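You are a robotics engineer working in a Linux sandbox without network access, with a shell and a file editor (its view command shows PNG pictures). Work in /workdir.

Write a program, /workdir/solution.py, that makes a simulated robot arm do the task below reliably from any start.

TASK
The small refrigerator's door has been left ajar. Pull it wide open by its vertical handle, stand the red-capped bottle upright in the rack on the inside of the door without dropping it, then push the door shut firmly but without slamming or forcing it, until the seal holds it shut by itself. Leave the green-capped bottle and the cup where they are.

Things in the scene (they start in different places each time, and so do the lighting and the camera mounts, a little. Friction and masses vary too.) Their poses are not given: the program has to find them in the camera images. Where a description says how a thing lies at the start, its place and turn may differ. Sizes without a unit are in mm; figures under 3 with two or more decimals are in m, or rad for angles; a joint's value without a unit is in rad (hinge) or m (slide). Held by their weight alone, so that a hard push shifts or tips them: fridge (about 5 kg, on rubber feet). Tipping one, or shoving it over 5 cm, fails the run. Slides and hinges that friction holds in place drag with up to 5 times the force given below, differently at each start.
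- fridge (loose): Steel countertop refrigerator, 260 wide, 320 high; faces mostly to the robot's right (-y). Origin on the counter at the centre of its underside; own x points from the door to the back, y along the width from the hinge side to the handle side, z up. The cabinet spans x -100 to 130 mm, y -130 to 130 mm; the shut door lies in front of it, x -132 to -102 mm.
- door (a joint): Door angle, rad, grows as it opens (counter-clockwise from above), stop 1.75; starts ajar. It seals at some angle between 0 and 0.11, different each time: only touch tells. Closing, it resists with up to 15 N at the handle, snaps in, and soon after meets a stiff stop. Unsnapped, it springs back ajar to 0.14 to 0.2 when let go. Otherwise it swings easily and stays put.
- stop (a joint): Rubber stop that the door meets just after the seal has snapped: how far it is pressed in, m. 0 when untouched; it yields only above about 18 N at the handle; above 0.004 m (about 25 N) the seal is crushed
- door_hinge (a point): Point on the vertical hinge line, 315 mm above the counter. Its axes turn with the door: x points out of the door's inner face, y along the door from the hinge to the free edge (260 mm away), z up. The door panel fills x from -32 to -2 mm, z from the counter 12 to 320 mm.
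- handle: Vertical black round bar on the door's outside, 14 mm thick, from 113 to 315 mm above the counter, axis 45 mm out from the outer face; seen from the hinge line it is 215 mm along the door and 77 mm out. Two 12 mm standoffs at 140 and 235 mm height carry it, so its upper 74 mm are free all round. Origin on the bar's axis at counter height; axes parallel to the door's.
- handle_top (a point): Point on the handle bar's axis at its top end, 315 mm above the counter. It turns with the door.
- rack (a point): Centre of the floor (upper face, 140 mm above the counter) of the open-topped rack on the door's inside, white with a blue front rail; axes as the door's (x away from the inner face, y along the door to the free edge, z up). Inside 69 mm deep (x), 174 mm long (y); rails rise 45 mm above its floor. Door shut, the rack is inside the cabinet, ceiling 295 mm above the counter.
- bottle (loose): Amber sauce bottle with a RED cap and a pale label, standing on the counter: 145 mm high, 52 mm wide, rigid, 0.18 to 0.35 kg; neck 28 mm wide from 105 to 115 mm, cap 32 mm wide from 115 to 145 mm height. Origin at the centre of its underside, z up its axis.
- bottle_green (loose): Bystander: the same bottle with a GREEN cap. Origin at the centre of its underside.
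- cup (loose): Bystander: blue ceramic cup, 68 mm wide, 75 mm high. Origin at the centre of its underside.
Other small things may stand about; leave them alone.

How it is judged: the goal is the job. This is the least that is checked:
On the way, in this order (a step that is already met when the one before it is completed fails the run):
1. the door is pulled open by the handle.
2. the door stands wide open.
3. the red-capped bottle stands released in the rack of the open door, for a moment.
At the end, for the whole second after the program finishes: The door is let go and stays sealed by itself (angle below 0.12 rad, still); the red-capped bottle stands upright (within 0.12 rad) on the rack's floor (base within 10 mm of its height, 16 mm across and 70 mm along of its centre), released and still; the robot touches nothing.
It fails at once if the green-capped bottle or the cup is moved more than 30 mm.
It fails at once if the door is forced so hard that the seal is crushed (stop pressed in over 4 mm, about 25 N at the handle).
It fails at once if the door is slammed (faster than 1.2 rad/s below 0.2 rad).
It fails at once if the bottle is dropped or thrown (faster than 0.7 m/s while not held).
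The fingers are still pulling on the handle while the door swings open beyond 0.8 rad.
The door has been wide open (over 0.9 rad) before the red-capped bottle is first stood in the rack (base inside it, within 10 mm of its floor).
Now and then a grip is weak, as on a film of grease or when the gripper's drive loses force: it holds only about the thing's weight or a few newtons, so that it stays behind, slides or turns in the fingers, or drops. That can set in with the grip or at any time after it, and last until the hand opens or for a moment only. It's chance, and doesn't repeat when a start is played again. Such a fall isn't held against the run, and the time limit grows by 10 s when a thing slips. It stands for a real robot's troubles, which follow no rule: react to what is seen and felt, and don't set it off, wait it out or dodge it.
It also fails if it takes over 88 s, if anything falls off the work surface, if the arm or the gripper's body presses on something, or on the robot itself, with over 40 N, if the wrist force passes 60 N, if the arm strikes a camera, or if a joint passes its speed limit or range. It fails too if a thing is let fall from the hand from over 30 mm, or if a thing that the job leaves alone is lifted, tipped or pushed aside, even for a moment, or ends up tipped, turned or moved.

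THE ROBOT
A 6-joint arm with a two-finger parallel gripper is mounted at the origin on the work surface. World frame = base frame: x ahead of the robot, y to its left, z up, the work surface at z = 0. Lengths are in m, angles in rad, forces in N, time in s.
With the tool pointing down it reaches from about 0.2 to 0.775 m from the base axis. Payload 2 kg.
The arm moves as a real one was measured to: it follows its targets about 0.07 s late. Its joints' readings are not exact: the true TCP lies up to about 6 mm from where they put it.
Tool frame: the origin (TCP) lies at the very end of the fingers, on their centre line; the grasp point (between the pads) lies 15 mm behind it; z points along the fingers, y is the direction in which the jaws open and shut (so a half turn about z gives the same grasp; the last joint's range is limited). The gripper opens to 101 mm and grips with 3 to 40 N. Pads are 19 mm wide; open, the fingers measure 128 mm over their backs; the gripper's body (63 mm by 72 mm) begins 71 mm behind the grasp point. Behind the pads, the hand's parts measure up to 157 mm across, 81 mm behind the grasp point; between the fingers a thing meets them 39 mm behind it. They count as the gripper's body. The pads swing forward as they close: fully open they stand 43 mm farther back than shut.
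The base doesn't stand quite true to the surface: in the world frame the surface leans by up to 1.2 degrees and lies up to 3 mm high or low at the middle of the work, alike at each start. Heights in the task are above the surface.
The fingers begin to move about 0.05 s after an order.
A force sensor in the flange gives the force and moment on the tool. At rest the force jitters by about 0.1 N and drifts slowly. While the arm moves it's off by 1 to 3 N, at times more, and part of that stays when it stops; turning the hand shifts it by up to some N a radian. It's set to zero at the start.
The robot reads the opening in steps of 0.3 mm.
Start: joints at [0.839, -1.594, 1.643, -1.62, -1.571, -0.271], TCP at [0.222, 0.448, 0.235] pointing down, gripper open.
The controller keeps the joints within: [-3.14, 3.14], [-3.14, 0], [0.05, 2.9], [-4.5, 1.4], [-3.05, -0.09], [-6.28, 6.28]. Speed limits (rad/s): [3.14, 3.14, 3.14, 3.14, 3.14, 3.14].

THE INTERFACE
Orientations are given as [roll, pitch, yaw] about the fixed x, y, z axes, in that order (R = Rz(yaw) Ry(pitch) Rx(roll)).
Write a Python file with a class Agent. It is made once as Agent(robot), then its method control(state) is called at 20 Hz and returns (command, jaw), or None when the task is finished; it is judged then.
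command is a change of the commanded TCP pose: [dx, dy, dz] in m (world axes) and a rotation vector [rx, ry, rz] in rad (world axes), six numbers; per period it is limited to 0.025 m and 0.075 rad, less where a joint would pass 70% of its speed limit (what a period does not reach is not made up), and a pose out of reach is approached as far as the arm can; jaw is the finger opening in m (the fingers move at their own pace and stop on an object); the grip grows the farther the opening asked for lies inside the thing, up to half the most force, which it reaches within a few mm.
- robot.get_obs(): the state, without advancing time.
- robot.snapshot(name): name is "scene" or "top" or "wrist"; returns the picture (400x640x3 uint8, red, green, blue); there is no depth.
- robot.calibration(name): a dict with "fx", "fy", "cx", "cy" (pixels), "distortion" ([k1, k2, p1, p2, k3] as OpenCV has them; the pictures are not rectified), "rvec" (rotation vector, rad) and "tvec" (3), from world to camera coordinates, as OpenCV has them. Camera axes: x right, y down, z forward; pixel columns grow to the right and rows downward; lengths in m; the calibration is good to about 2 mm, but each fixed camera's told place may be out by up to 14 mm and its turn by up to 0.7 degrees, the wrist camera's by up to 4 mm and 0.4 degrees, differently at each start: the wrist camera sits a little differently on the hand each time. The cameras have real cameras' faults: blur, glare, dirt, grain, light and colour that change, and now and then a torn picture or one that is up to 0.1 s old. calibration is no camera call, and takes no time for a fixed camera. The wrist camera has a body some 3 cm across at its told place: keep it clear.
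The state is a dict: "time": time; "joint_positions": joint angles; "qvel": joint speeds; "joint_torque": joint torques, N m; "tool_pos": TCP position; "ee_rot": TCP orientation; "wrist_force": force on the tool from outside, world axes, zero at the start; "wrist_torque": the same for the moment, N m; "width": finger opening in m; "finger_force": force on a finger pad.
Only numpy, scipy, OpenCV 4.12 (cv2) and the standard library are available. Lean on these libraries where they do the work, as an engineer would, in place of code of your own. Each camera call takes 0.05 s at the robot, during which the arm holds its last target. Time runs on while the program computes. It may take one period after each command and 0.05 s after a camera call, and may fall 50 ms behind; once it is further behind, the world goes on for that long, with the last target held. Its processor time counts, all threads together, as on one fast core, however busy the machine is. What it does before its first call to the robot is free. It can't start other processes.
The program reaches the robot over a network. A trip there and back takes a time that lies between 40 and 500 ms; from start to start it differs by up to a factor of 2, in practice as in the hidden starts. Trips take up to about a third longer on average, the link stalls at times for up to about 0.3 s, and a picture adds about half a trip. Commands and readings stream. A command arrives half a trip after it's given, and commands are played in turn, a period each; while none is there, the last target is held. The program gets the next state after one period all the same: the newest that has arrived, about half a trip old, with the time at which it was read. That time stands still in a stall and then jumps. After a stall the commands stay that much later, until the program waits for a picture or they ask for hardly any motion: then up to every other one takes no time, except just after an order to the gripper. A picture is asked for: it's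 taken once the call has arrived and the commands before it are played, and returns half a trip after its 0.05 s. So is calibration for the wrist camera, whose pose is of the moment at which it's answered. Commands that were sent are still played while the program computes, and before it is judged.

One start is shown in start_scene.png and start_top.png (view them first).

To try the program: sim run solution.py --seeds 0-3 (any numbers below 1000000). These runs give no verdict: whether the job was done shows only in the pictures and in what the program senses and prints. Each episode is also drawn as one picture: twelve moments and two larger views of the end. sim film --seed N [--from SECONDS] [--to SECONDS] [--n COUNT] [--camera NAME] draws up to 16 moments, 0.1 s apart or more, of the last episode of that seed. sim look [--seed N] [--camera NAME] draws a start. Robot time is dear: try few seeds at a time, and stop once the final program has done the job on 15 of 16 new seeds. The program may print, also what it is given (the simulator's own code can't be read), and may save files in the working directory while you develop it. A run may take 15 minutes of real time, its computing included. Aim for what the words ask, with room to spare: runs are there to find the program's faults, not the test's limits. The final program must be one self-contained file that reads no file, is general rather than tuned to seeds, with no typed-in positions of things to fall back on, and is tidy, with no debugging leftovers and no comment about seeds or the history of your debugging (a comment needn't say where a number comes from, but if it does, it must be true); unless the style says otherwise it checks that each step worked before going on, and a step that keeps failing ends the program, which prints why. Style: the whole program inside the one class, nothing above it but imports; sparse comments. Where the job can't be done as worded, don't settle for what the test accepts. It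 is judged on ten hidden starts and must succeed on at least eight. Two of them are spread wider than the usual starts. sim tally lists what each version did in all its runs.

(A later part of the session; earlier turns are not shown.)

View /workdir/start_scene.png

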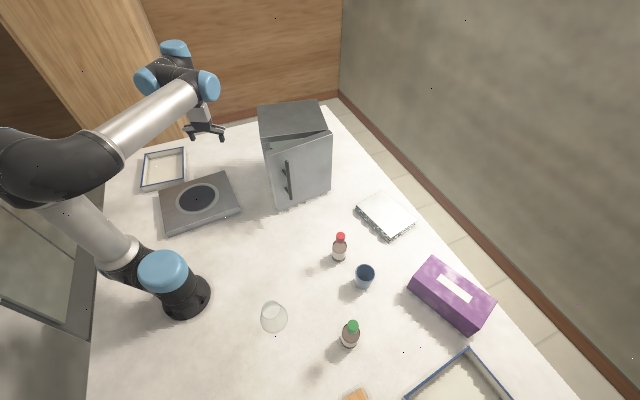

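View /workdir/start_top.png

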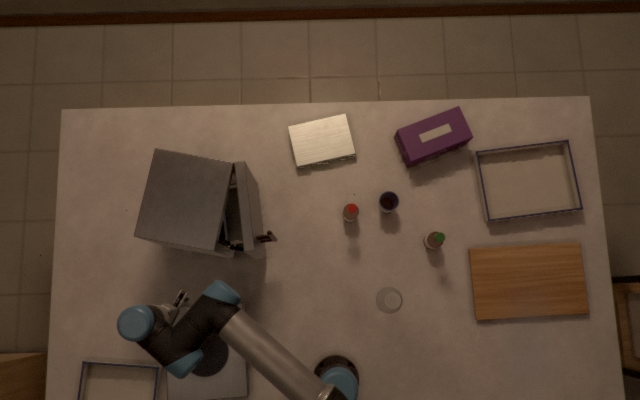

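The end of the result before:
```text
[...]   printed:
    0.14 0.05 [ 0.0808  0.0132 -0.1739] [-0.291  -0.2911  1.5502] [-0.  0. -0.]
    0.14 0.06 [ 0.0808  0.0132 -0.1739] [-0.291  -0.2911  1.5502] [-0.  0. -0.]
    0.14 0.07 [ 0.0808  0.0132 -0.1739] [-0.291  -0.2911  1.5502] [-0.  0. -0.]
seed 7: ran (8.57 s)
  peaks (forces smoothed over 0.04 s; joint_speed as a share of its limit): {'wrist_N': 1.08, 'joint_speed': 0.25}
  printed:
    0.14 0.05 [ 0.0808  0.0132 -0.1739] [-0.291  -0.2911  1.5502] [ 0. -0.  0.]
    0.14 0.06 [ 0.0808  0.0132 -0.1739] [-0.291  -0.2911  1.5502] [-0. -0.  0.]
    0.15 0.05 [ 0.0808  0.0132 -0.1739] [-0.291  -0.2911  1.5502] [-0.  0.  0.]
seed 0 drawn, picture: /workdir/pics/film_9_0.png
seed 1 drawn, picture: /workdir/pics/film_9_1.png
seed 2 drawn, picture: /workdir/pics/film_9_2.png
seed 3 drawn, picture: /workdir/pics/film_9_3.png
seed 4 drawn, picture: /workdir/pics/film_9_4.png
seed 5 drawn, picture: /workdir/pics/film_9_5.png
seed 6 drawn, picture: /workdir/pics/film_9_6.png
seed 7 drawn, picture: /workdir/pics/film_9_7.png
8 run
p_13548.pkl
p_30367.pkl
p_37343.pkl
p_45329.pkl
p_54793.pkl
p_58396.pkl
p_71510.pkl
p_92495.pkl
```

```bash
cd /workdir; i=0; for f in $(ls -tr d/p_*); do mv $f d/a$i.pkl; i=$((i+1)); done; python3 -c "
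import cv2,numpy as np,pickle
D=[pickle.load(open(f'd/a{i}.pkl','rb')) for i in range(8)]
for k in (0,1): cv2.imwrite(f'm{k}.png',np.vstack([np.hstack([x[1][:,:,::-1] for x in d[2:5]]) for d in D[4*k:4*k+4]]))
cv2.imwrite('m2.png',np.vstack([np.hstack([D[2*i+j][1][1][:,:,::-1] for j in (0,1)]) for i in range(4)]))
"
```

View /workdir/m0.png

View /workdir/m1.png

View /workdir/m2.png

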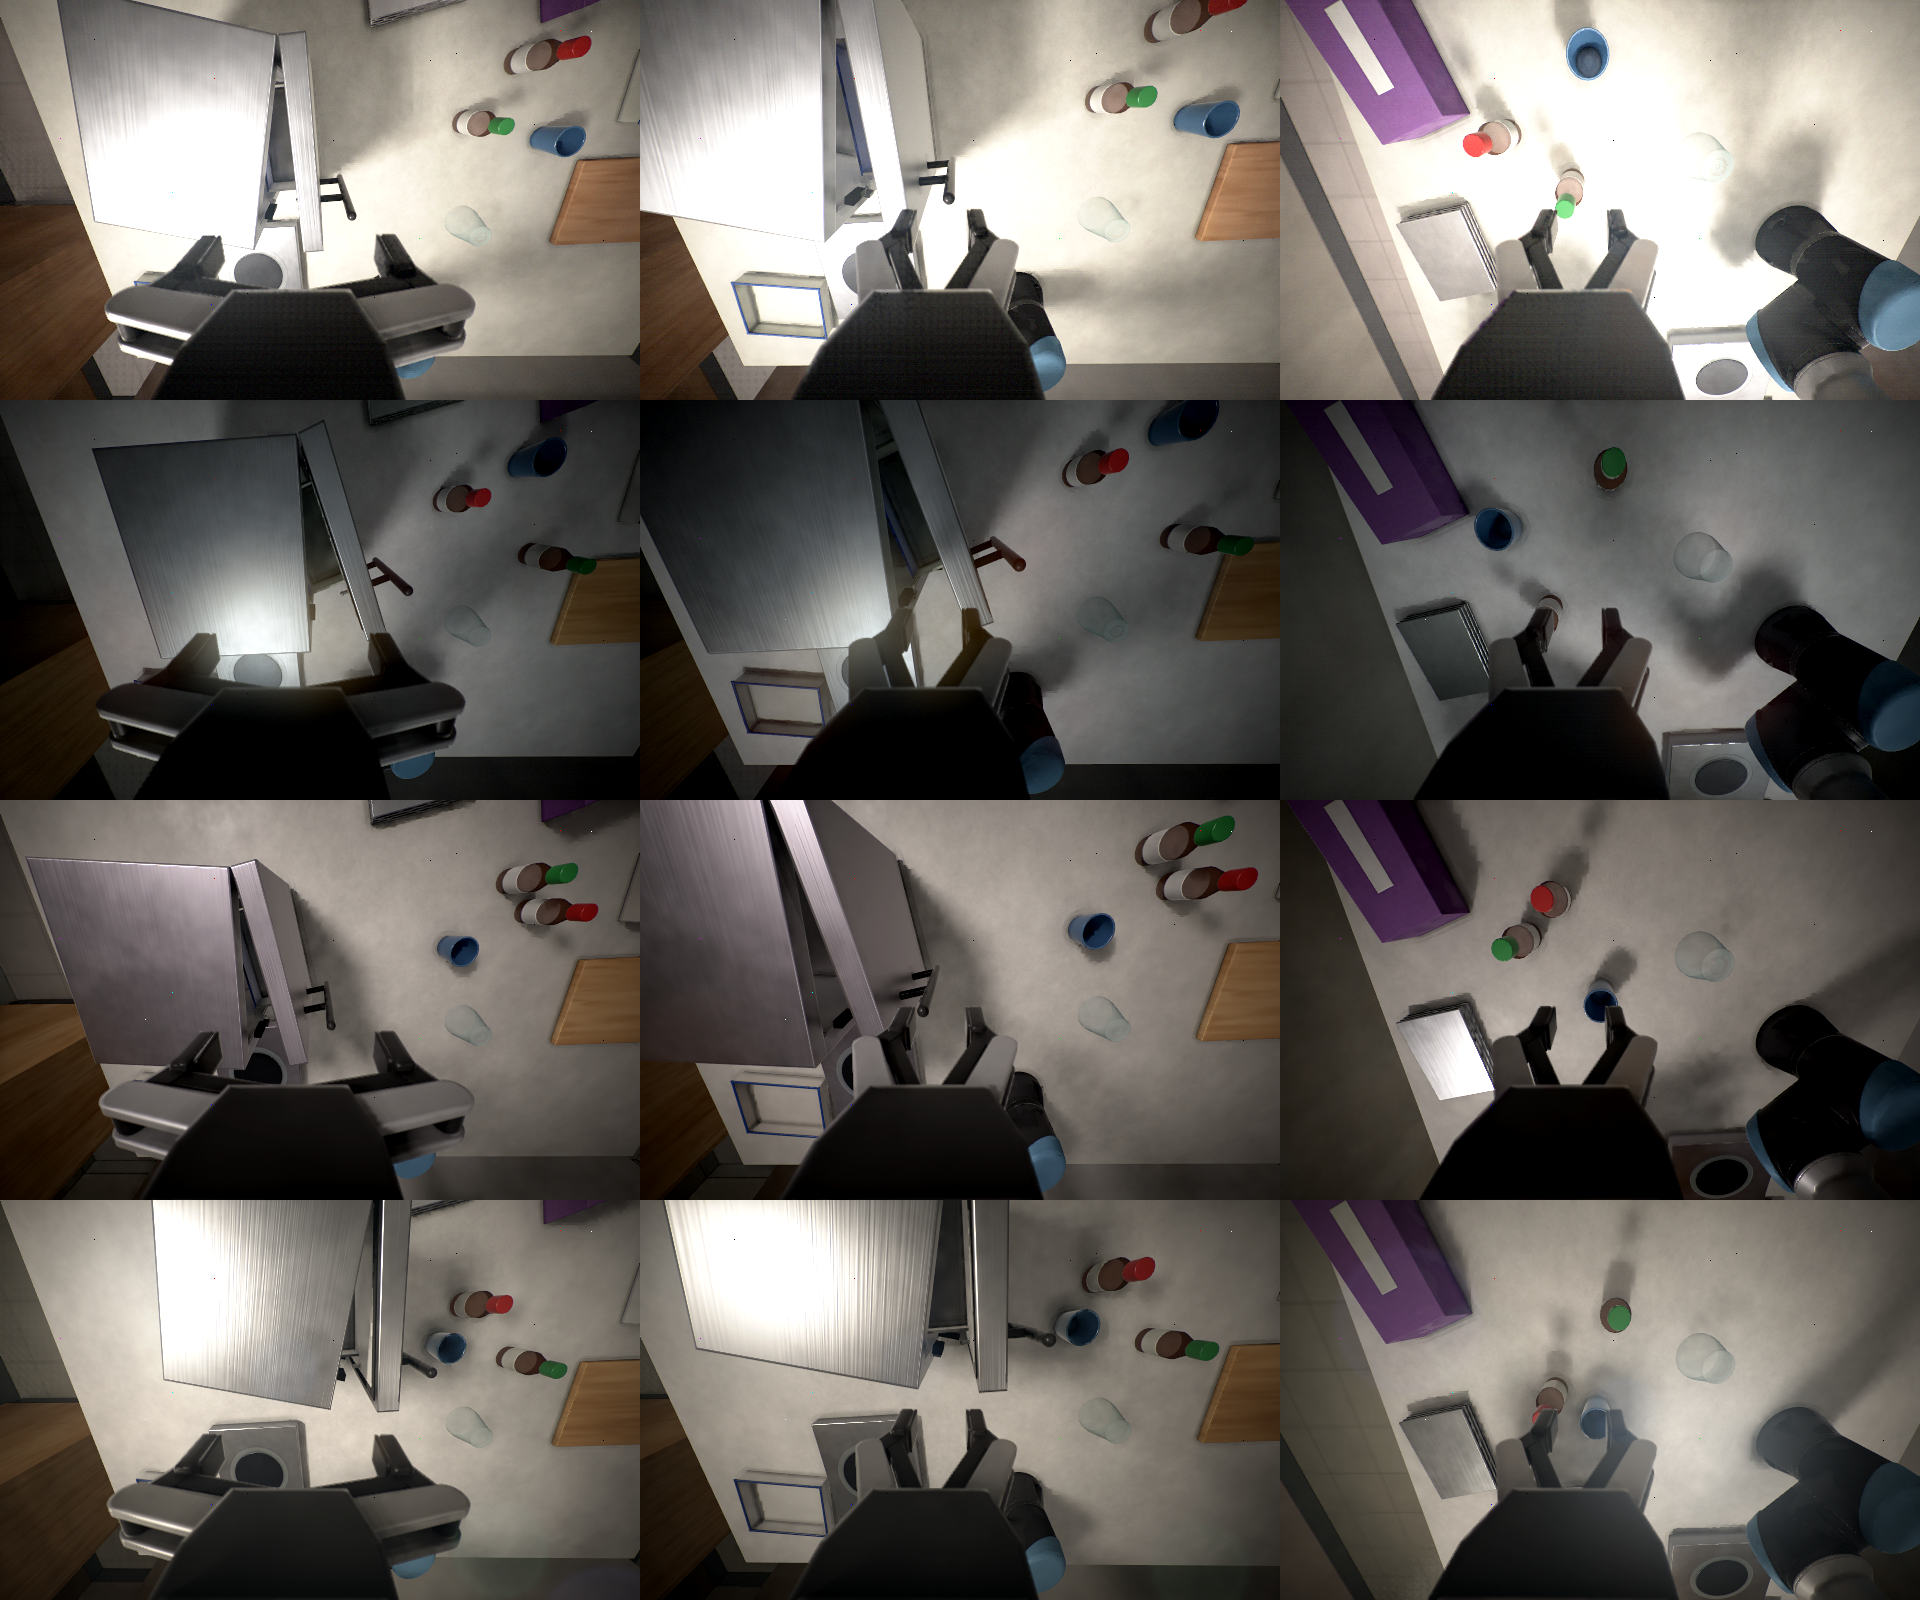

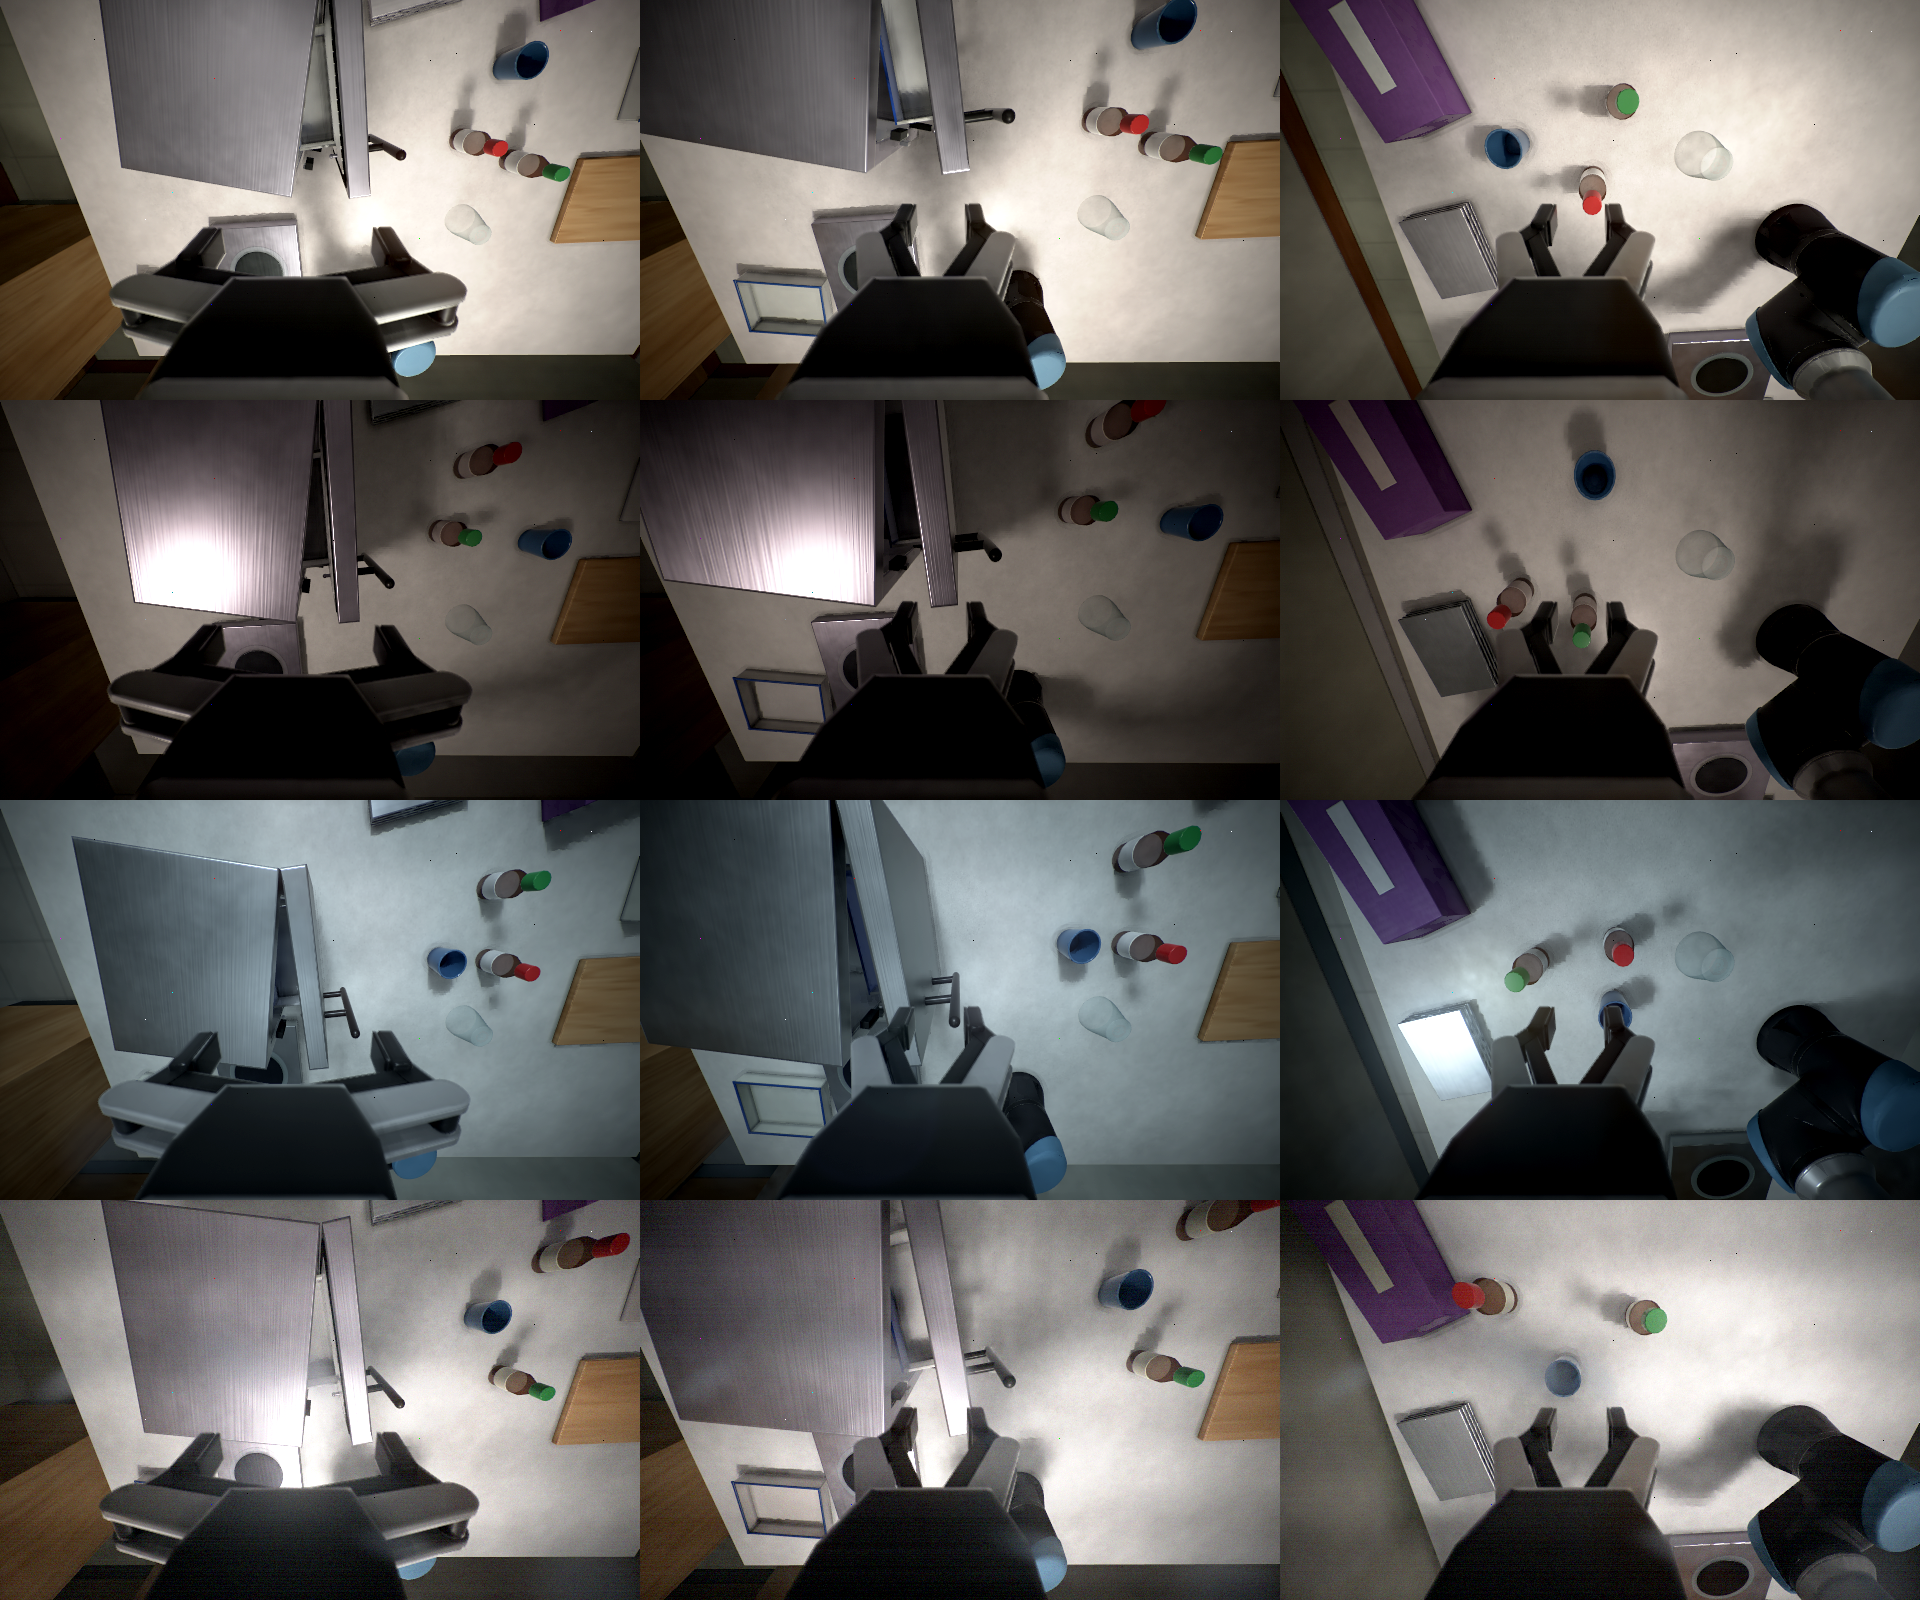

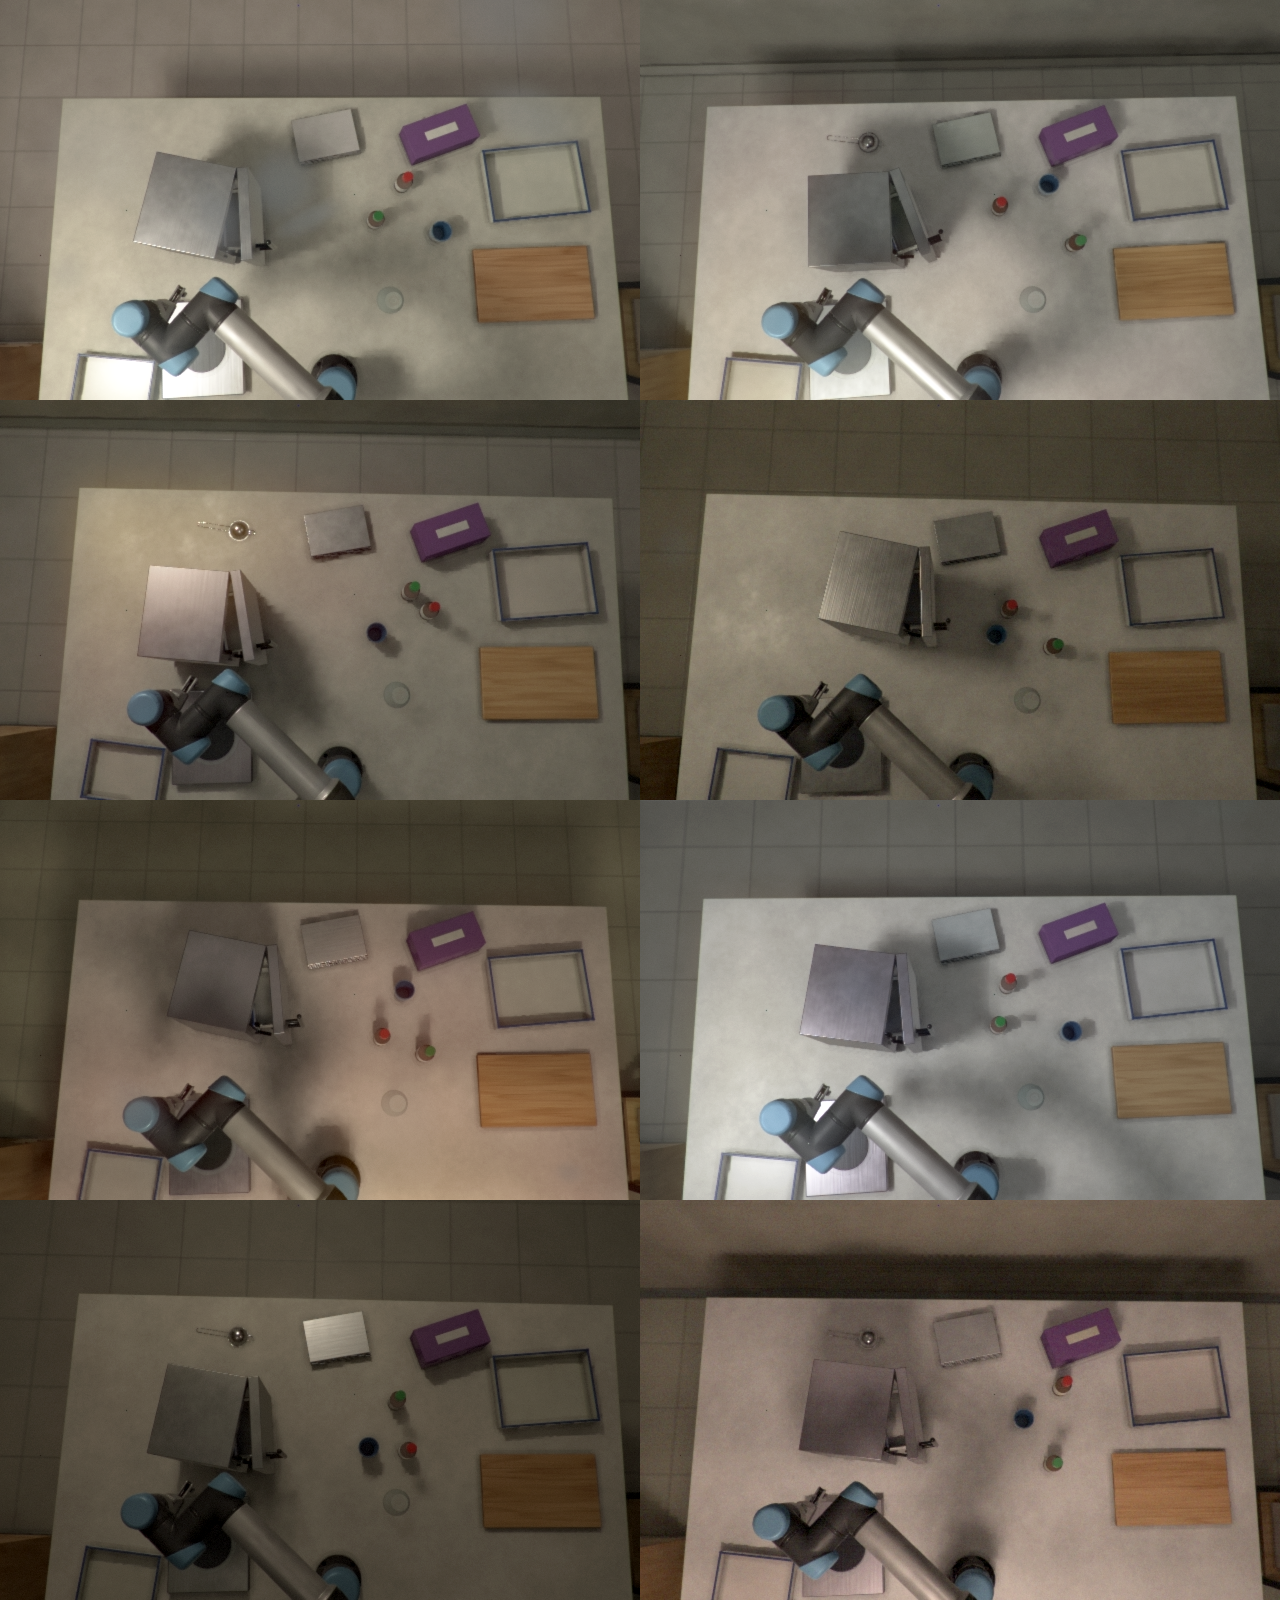

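```bash
cd /workdir; python3 -c "
import cv2,numpy as np,pickle
D=[pickle.load(open(f'd/a{i}.pkl','rb')) for i in range(8)]
z=lambda im:cv2.resize(im[:,:,::-1],None,fx=4,fy=4,interpolation=cv2.INTER_CUBIC)
cv2.imwrite('m.png',np.hstack([z(D[6][2][1][20:320,200:420]),z(D[4][3][1][0:300,180:400])]))
"
```

View /workdir/m.png

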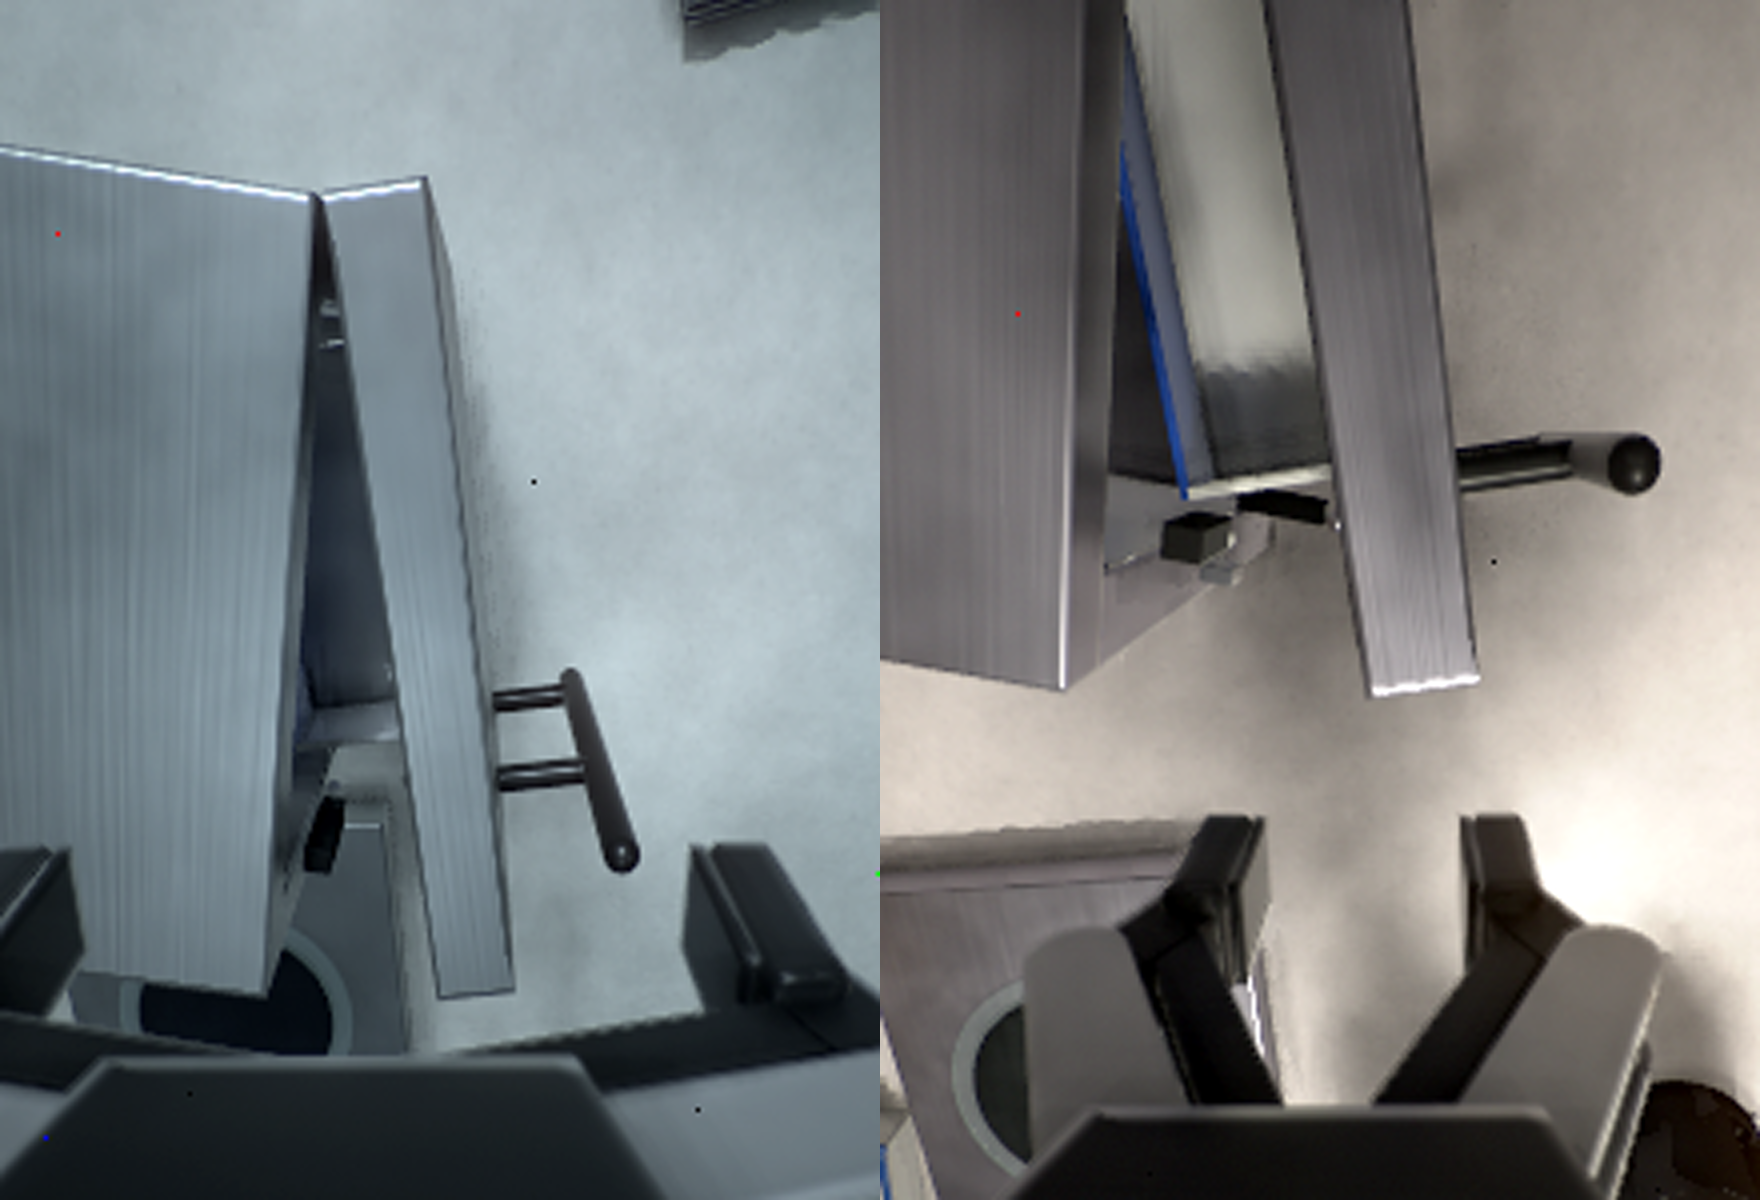

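```bash
cd /workdir; cat > vis.py <<'E'
import cv2
import numpy as np
from scipy.optimize import least_squares
from scipy.spatial.transform import Rotation


class Agent:
    # Fridge pose: hinge foot x, y, z, yaw, lean about x and y, door angle.
    CABINET = np.array([[0, 0, 0], [.23, .26, .32]])
    DOOR = np.array([[-.032, 0, .012], [-.002, .26, .32]])
    HANDLE = np.array([-.077, .215, 0])
    HAND_MASK = np.array([[95, 400], [90, 270], [190, 190], [410, 190], [490, 270], [485, 400]])

    # ---- cameras

    def camera(self, view, mount=None):
        if view["tool"] is None:
            return view["rot"], view["pos"]
        mount = self.mount if mount is None else mount
        rot, pos = view["tool"]
        turn = cv2.Rodrigues(mount[3:])[0]
        return rot @ turn @ view["rot"], pos + rot @ (view["pos"] + mount[:3])

    def project(self, view, points, mount=None):
        rot, pos = self.camera(view, mount)
        local = (points - pos) @ rot
        xy = local[..., :2] / np.maximum(local[..., 2:], .01)
        r2 = np.minimum((xy ** 2).sum(-1, keepdims=True), 4)
        k1, k2, _, _, k3 = view["dist"]
        return xy * (1 + r2 * (k1 + r2 * (k2 + r2 * k3))) * view["K"].diagonal()[:2] + view["K"][:2, 2]

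    def ray(self, view, pixel):
        rot, pos = self.camera(view)
        xy = cv2.undistortPoints(np.array([[pixel]], float), view["K"], view["dist"]).ravel()
        direction = rot @ np.r_[xy, 1]
        return pos, direction / np.linalg.norm(direction)

    def make_view(self, image, cal, tool=None):
        rot = cv2.Rodrigues(np.asarray(cal["rvec"], float))[0].T
        pos = -rot @ cal["tvec"]
        free = np.ones(image.shape[:2], np.uint8)
        if tool is not None:
            rot, pos = tool[0].T @ rot, tool[0].T @ (pos - tool[1])
            cv2.fillPoly(free, [self.HAND_MASK], 0)
        K = np.array([[cal["fx"], 0, cal["cx"]], [0, cal["fy"], cal["cy"]], [0, 0, 1]])
        tone = np.log(cv2.GaussianBlur(image.astype(np.float32), (0, 0), .6).mean(2) + 20)
        return dict(image=image, tone=tone, free=free, K=K, dist=np.asarray(cal["distortion"], float),
                    rot=rot, pos=pos, tool=tool)

    @staticmethod
    def sample(image, pixels):
        flat = pixels.reshape(len(pixels), -1, 2).astype(np.float32)
        return cv2.remap(image, flat, None, cv2.INTER_LINEAR).reshape(pixels.shape[:-1])

    # ---- fridge

    @staticmethod
    def frame(pose, angle=0.):
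        lean = cv2.Rodrigues(np.array([pose[4], pose[5], 0.]))[0]
        return lean @ cv2.Rodrigues(np.array([0., 0., pose[3] + angle]))[0]

    def place(self, pose, points, on_door):
        return pose[:3] + np.where(on_door, points @ self.frame(pose, pose[6]).T, points @ self.frame(pose).T)

    def outline_score(self, view, centre, half, step, height, box, yaws):
        """Edge support for a box's top outline, for every hinge position on a grid and every yaw."""
        n = int((half + .36) / step)
        axis = np.arange(-n, n + 1) * step
        gx, gy = np.meshgrid(axis + centre[0], axis + centre[1])
        pixels = self.project(view, np.dstack([gx, gy, np.full_like(gx, height)]))
        flat = cv2.GaussianBlur(self.sample(view["tone"], pixels), (0, 0), .6)
        seen = cv2.erode(self.sample(view["free"], pixels), np.ones((5, 5), np.uint8))
        dx, dy = (cv2.Sobel(flat, -1, *order) * seen / 8 for order in ((1, 0), (0, 1)))
        m = int(half / step)
        (x0, y0), (x1, y1) = box[:, :2]
        pieces = []
        for length, start, along_x, sides in ((x1 - x0, x0, True, (y0, y1)), (y1 - y0, y0, False, (x0, x1))):
            count = max(1, round(length / .03))
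            for u in start + (np.arange(count) + .5) * length / count:
                pieces += [(along_x, (u, side) if along_x else (side, u)) for side in sides]
        scores = np.zeros((len(yaws), 2 * m + 1, 2 * m + 1), np.float32)
        r = round(.015 / step)
        for score, yaw in zip(scores, yaws):
            c, s = float(np.cos(yaw)), float(np.sin(yaw))
            support = {}
            for along_x, (ux, uy) in ((True, (c, s)), (False, (-s, c))):
                line = np.zeros((2 * r + 1, 2 * r + 1), np.float32)
                cv2.line(line, (round(r - r * ux), round(r - r * uy)), (round(r + r * ux), round(r + r * uy)), 1)
                g = np.abs(cv2.filter2D(dy * ux - dx * uy, -1, line / line.sum()))
                support[along_x] = cv2.blur(g / (g + .03), (2, 2))
            for along_x, (x, y) in pieces:
                i, j = n + round((s * x + c * y) / step), n + round((c * x - s * y) / step)
                score += support[along_x][i - m:i + m + 1, j - m:j + m + 1]
        return scores

    def search_fridge(self, view, centre, half, step, yaws, doors, z=0.):
        turn = yaws[1] - yaws[0]
        low, high = round(doors[0] / turn), round(doors[1] / turn)
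        headings = yaws[0] + turn * np.arange(low, len(yaws) + high)
        cabinet = self.outline_score(view, centre, half, step, z + .32, self.CABINET, yaws)
        door = self.outline_score(view, centre, half, step, z + .32, self.DOOR, headings)
        span = high - low + 1
        total = np.array([cabinet[k] + door[k:k + span].max(0) for k in range(len(yaws))])
        k, i, j = np.unravel_index(total.argmax(), total.shape)
        angle = (low + door[k:k + span, i, j].argmax()) * turn
        m = total.shape[1] // 2
        return np.array([centre[0] + (j - m) * step, centre[1] + (i - m) * step, z, yaws[k], 0, 0, angle])

    def model_edges(self, view, pose):
        """Short visible pieces of the fridge's edges: their two ends, and whether they turn with the door."""
        eye = self.camera(view)[1]
        lines = []
        for box, on_door in ((self.CABINET, False), (self.DOOR, True)):
            (x0, y0, z0), (x1, y1, z1) = box + [[.0005, .0005, 0], [-.0005, -.0005, -.0005]]
            ring = [(x0, y0), (x1, y0), (x1, y1), (x0, y1)]
            for a, b in zip(ring, ring[1:] + ring[:1]):
                lines += [((*a, z1), (*b, z1), on_door), ((*a, z0 + .03), (*a, z1), on_door)]
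        sight = (eye - pose[:3]) @ self.frame(pose, pose[6]) - self.HANDLE
        side = .007 * np.array([-sight[1], sight[0], 0]) / np.hypot(*sight[:2])
        for bar in (self.HANDLE + side, self.HANDLE - side):
            lines.append((bar + [0, 0, .125], bar + [0, 0, .308], True))
        ends, flags = [], []
        for a, b, on_door in lines:
            count = max(1, round(np.linalg.norm(np.subtract(a, b)) / .02))
            knots = np.linspace(a, b, 2 * count + 3)[1:-1:2]
            ends.append(np.stack([knots[:-1], knots[1:]], 1))
            flags += [on_door] * count
        ends, flags = np.concatenate(ends), np.array(flags)[:, None, None]
        world = self.place(pose, ends, flags)
        pixels = self.project(view, world)
        keep = self.sample(view["free"], pixels).all(1) & (np.linalg.norm(pixels[:, 0] - pixels[:, 1], axis=1) > 3)
        keep &= ((pixels > 8) & (pixels < [632, 392])).all((1, 2))
        for box, angle in ((self.CABINET, 0.), (self.DOOR, pose[6])):
            rot = self.frame(pose, angle)
            start, sight = (world - pose[:3]) @ rot, (eye - world) @ rot
            t = ((box + [[.0015], [-.0015]])[:, None, None] - start) / sight
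            keep &= ~(np.maximum(t.min(0).max(-1), 0) < np.minimum(t.max(0).min(-1), 1)).any(1)
        return ends[keep], flags[keep], pixels[keep]

    def match_edges(self, view, pose, reach):
        ends, flags, pixels = self.model_edges(view, pose)
        if not len(ends):
            return ends[:, 0], flags[:, 0], np.zeros((0, 2)), np.zeros((0, 2)), np.zeros(0)
        along = pixels[:, 1] - pixels[:, 0]
        normal = along[:, ::-1] * [1, -1] / np.linalg.norm(along, axis=1, keepdims=True)
        offsets = np.arange(-reach - 2, reach + 2.1, .5)
        grid = (pixels[:, 0, None, None] + np.linspace(0, 1, 9)[:, None, None] * along[:, None, None]
                + offsets[:, None] * normal[:, None, None])
        slope = np.abs(np.gradient(self.sample(view["tone"], grid).mean(1), .5, axis=1))
        slope = cv2.GaussianBlur(slope, (7, 1), 1.5)
        merit = np.sqrt(slope) * np.exp(-.5 * (offsets / (1.2 * reach)) ** 2)
        merit[:, 1:-1] *= (slope[:, 1:-1] >= slope[:, 2:]) & (slope[:, 1:-1] > slope[:, :-2])
        best = merit[:, 3:-3].argmax(1) + 3
        rows = np.arange(len(best))
        a, b, c = (slope[rows, best + k] for k in (-1, 0, 1))
        shift = offsets[best] + .25 * (a - c) / np.minimum(a - 2 * b + c, -1e-6)
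        weight = np.clip((b - .004) / .02, 0, 1) * (merit[rows, best] > 0)
        middle = self.project(view, self.place(pose, ends.mean(1), flags[:, 0]))
        return ends.mean(1), flags[:, 0], middle + np.clip(shift, -reach - 2, reach + 2)[:, None] * normal, normal, weight

    def fit_fridge(self, views, pose, sigma, mount_sigma=None, reaches=(7, 4, 2)):
        """Refine the pose, and optionally the wrist camera's mount, on image edges; also gives the edge support."""
        prior = np.r_[pose, self.mount] if mount_sigma is not None else pose
        sigma = np.r_[sigma, mount_sigma] if mount_sigma is not None else np.asarray(sigma)
        x = prior.copy()

        def errors(x):
            mount = x[7:] if len(x) > 7 else None
            return np.concatenate([((self.project(view, self.place(x[:7], points, flags), mount) - found) * normal).sum(1)
                                   for view, (points, flags, found, normal, _) in zip(views, matches)])

        def residuals(u):
            e = errors(prior + u * sigma) / scale
            return np.r_[weight * scale * np.sign(e) * np.sqrt(np.log1p(e * e)), u]

        for reach in reaches:
            matches = [self.match_edges(view, x[:7], reach) for view in views]
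            weight, scale = np.concatenate([m[4] for m in matches]), reach / 3
            x = prior + sigma * least_squares(residuals, (x - prior) / sigma, method="lm", ftol=1e-4).x
            if len(x) > 7:
                self.mount = x[7:]
        good = (np.abs(errors(x)) < 1.2) & (weight > .3)
        on_door = np.concatenate([m[1][:, 0] for m in matches])
        return x[:7], min(good[part].sum() / max(part.sum(), 10) for part in (on_door, ~on_door))
E
cat > tv.py <<'E'
import pickle,time,sys,numpy as np,cv2
from vis import *
cv2.setNumThreads(1)
np.set_printoptions(precision=4,suppress=True,linewidth=160)
def draw(A,v,P):
    im=cv2.resize(v['image'][:,:,::-1],None,fx=1.5,fy=1.5).copy()
    for a in A.model_edges(v,P)[2]: cv2.circle(im,tuple(np.round(((a.mean(0)+.5)*1.5-.5)*16).astype(int)),20,(0,255,0),-1,cv2.LINE_AA,4)
    return im
out=[]
for i in range(8):
    D=pickle.load(open(f'd/a{i}.pkl','rb'));A=Agent();A.mount=np.zeros(6)
    V=[A.make_view(im,c,(Rotation.from_euler('xyz',st['ee_rot']).as_matrix(),st['tool_pos']) if n=='wrist' else None) for n,im,c,st in D]
    t=time.process_time()
    P=A.search_fridge(V[1],(.62,.25),.25,.004,np.pi/2+np.arange(-.7,.71,.035),(.1,.8));t1=time.process_time()
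    print(i,P,round(t1-t,2))
    P=A.search_fridge(V[2],P[:2],.05,.003,P[3]+np.arange(-.08,.081,.02),(P[6]-.1,P[6]+.1));t2=time.process_time()
    print(' ',P,round(t2-t1,2))
    Q,q=A.fit_fridge(V[2:3],P,[.02,.02,.01,.05,.012,.012,.05]);print(' ',Q,q)
    t2=time.process_time()
    Q,q=A.fit_fridge(V[2:4],Q,[.02,.02,.01,.05,.012,.012,.05],[.003]*3+[.005]*3);print(' ',Q,q,A.mount,round(time.process_time()-t2,2))
    out.append(draw(A,V[2],Q))
cv2.imwrite('m.png',np.vstack([np.hstack([o[:450,:700] for o in out[k:k+2]]) for k in range(0,8,2)]))
E
OMP_NUM_THREADS=1 python3 tv.py
```

View /workdir/m.png

```text
0 [0.628  0.278  0.     1.3258 0.     0.     0.28  ] 0.16
  [0.613  0.278  0.     1.4058 0.     0.     0.24  ] 0.05
  [ 0.6179  0.2789 -0.0042  1.3829 -0.0016 -0.005   0.276 ] 0.8928571428571429
  [ 0.6151  0.2768 -0.002   1.3774 -0.0079  0.0003  0.275 ] 0.9285714285714286 [ 0.0001 -0.      0.0002  0.0019 -0.0013  0.0029] 0.07
1 [0.612  0.274  0.     1.6058 0.     0.     0.315 ] 0.15
  [0.621  0.259  0.     1.6458 0.     0.     0.28  ] 0.04
  [ 0.6165  0.257  -0.0054  1.6285 -0.0029  0.0072  0.3158] 0.8461538461538461
  [ 0.6138  0.2553 -0.0034  1.6223 -0.0103  0.013   0.3144] 0.8767123287671232 [ 0.0001 -0.      0.0002  0.0038 -0.002   0.0051] 0.08
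2 [0.588  0.322  0.     1.5008 0.     0.     0.245 ] 0.15
  [0.591  0.337  0.     1.5608 0.     0.     0.24  ] 0.05
  [ 0.5904  0.3346 -0.0004  1.5326  0.002  -0.0091  0.2511] 0.8333333333333334
  [ 0.5877  0.3347 -0.0013  1.5274  0.0003 -0.0004  0.2527] 0.7906976744186046 [ 0.0001  0.     -0.0001  0.0017 -0.0003  0.0031] 0.08
3 [0.696  0.174  0.     1.3608 0.     0.     0.245 ] 0.16
  [0.693  0.168  0.     1.4408 0.     0.     0.16  ] 0.04
  [ 0.6769  0.1669 -0.0049  1.4001 -0.0122  0.0017  0.2442] 0.5757575757575758
  [ 0.6761  0.1639 -0.0009  1.3958 -0.0276  0.0047  0.2405] 0.696969696969697 [ 0.     -0.0001  0.0004  0.0053 -0.0005  0.0028] 0.09
4 [0.684  0.222  0.     1.3608 0.     0.     0.28  ] 0.15
  [0.699  0.219  0.     1.4008 0.     0.     0.24  ] 0.04
  [ 0.6934  0.2186 -0.0034  1.4038 -0.023   0.0046  0.2932] 0.7567567567567568
  [ 0.6927  0.2186 -0.0035  1.4007 -0.0218  0.0013  0.2953] 0.8070175438596491 [ 0.     -0.     -0.     -0.0004 -0.0035  0.0028] 0.05
5 [0.66   0.23   0.     1.4308 0.     0.     0.21  ] 0.1
  [0.621  0.23   0.     1.4708 0.     0.     0.2   ] 0.03
  [ 0.6123  0.2287  0.0038  1.4578  0.0022 -0.0019  0.2157] 0.48484848484848486
  [ 0.6023  0.2326  0.0016  1.4553  0.0193 -0.0076  0.231 ] 0.3333333333333333 [ 0.0002  0.0001 -0.0002 -0.0033  0.     -0.0007] 0.08
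6 [0.588  0.278  0.     1.4308 0.     0.     0.245 ] 0.1
  [0.582  0.275  0.     1.4308 0.     0.     0.26  ] 0.03
  [ 0.5832  0.279  -0.0072  1.4391  0.0009  0.005   0.2522] 1.0
  [ 0.5825  0.2756 -0.0035  1.4382 -0.0106  0.0064  0.2461] 0.8809523809523809 [ 0.     -0.0001  0.0003  0.0025  0.0002  0.0004] 0.04
7 [0.624  0.23   0.     1.4658 0.     0.     0.105 ] 0.1
  [0.624  0.23   0.     1.4858 0.     0.     0.2   ] 0.03
  [ 0.6241  0.2287 -0.0004  1.4705 -0.0043  0.0006  0.2268] 0.5151515151515151
  [ 0.6222  0.2303 -0.0009  1.4728 -0.0067  0.009   0.2729] 0.7761194029850746 [ 0.      0.     -0.      0.0036 -0.0005  0.0048] 0.08
```

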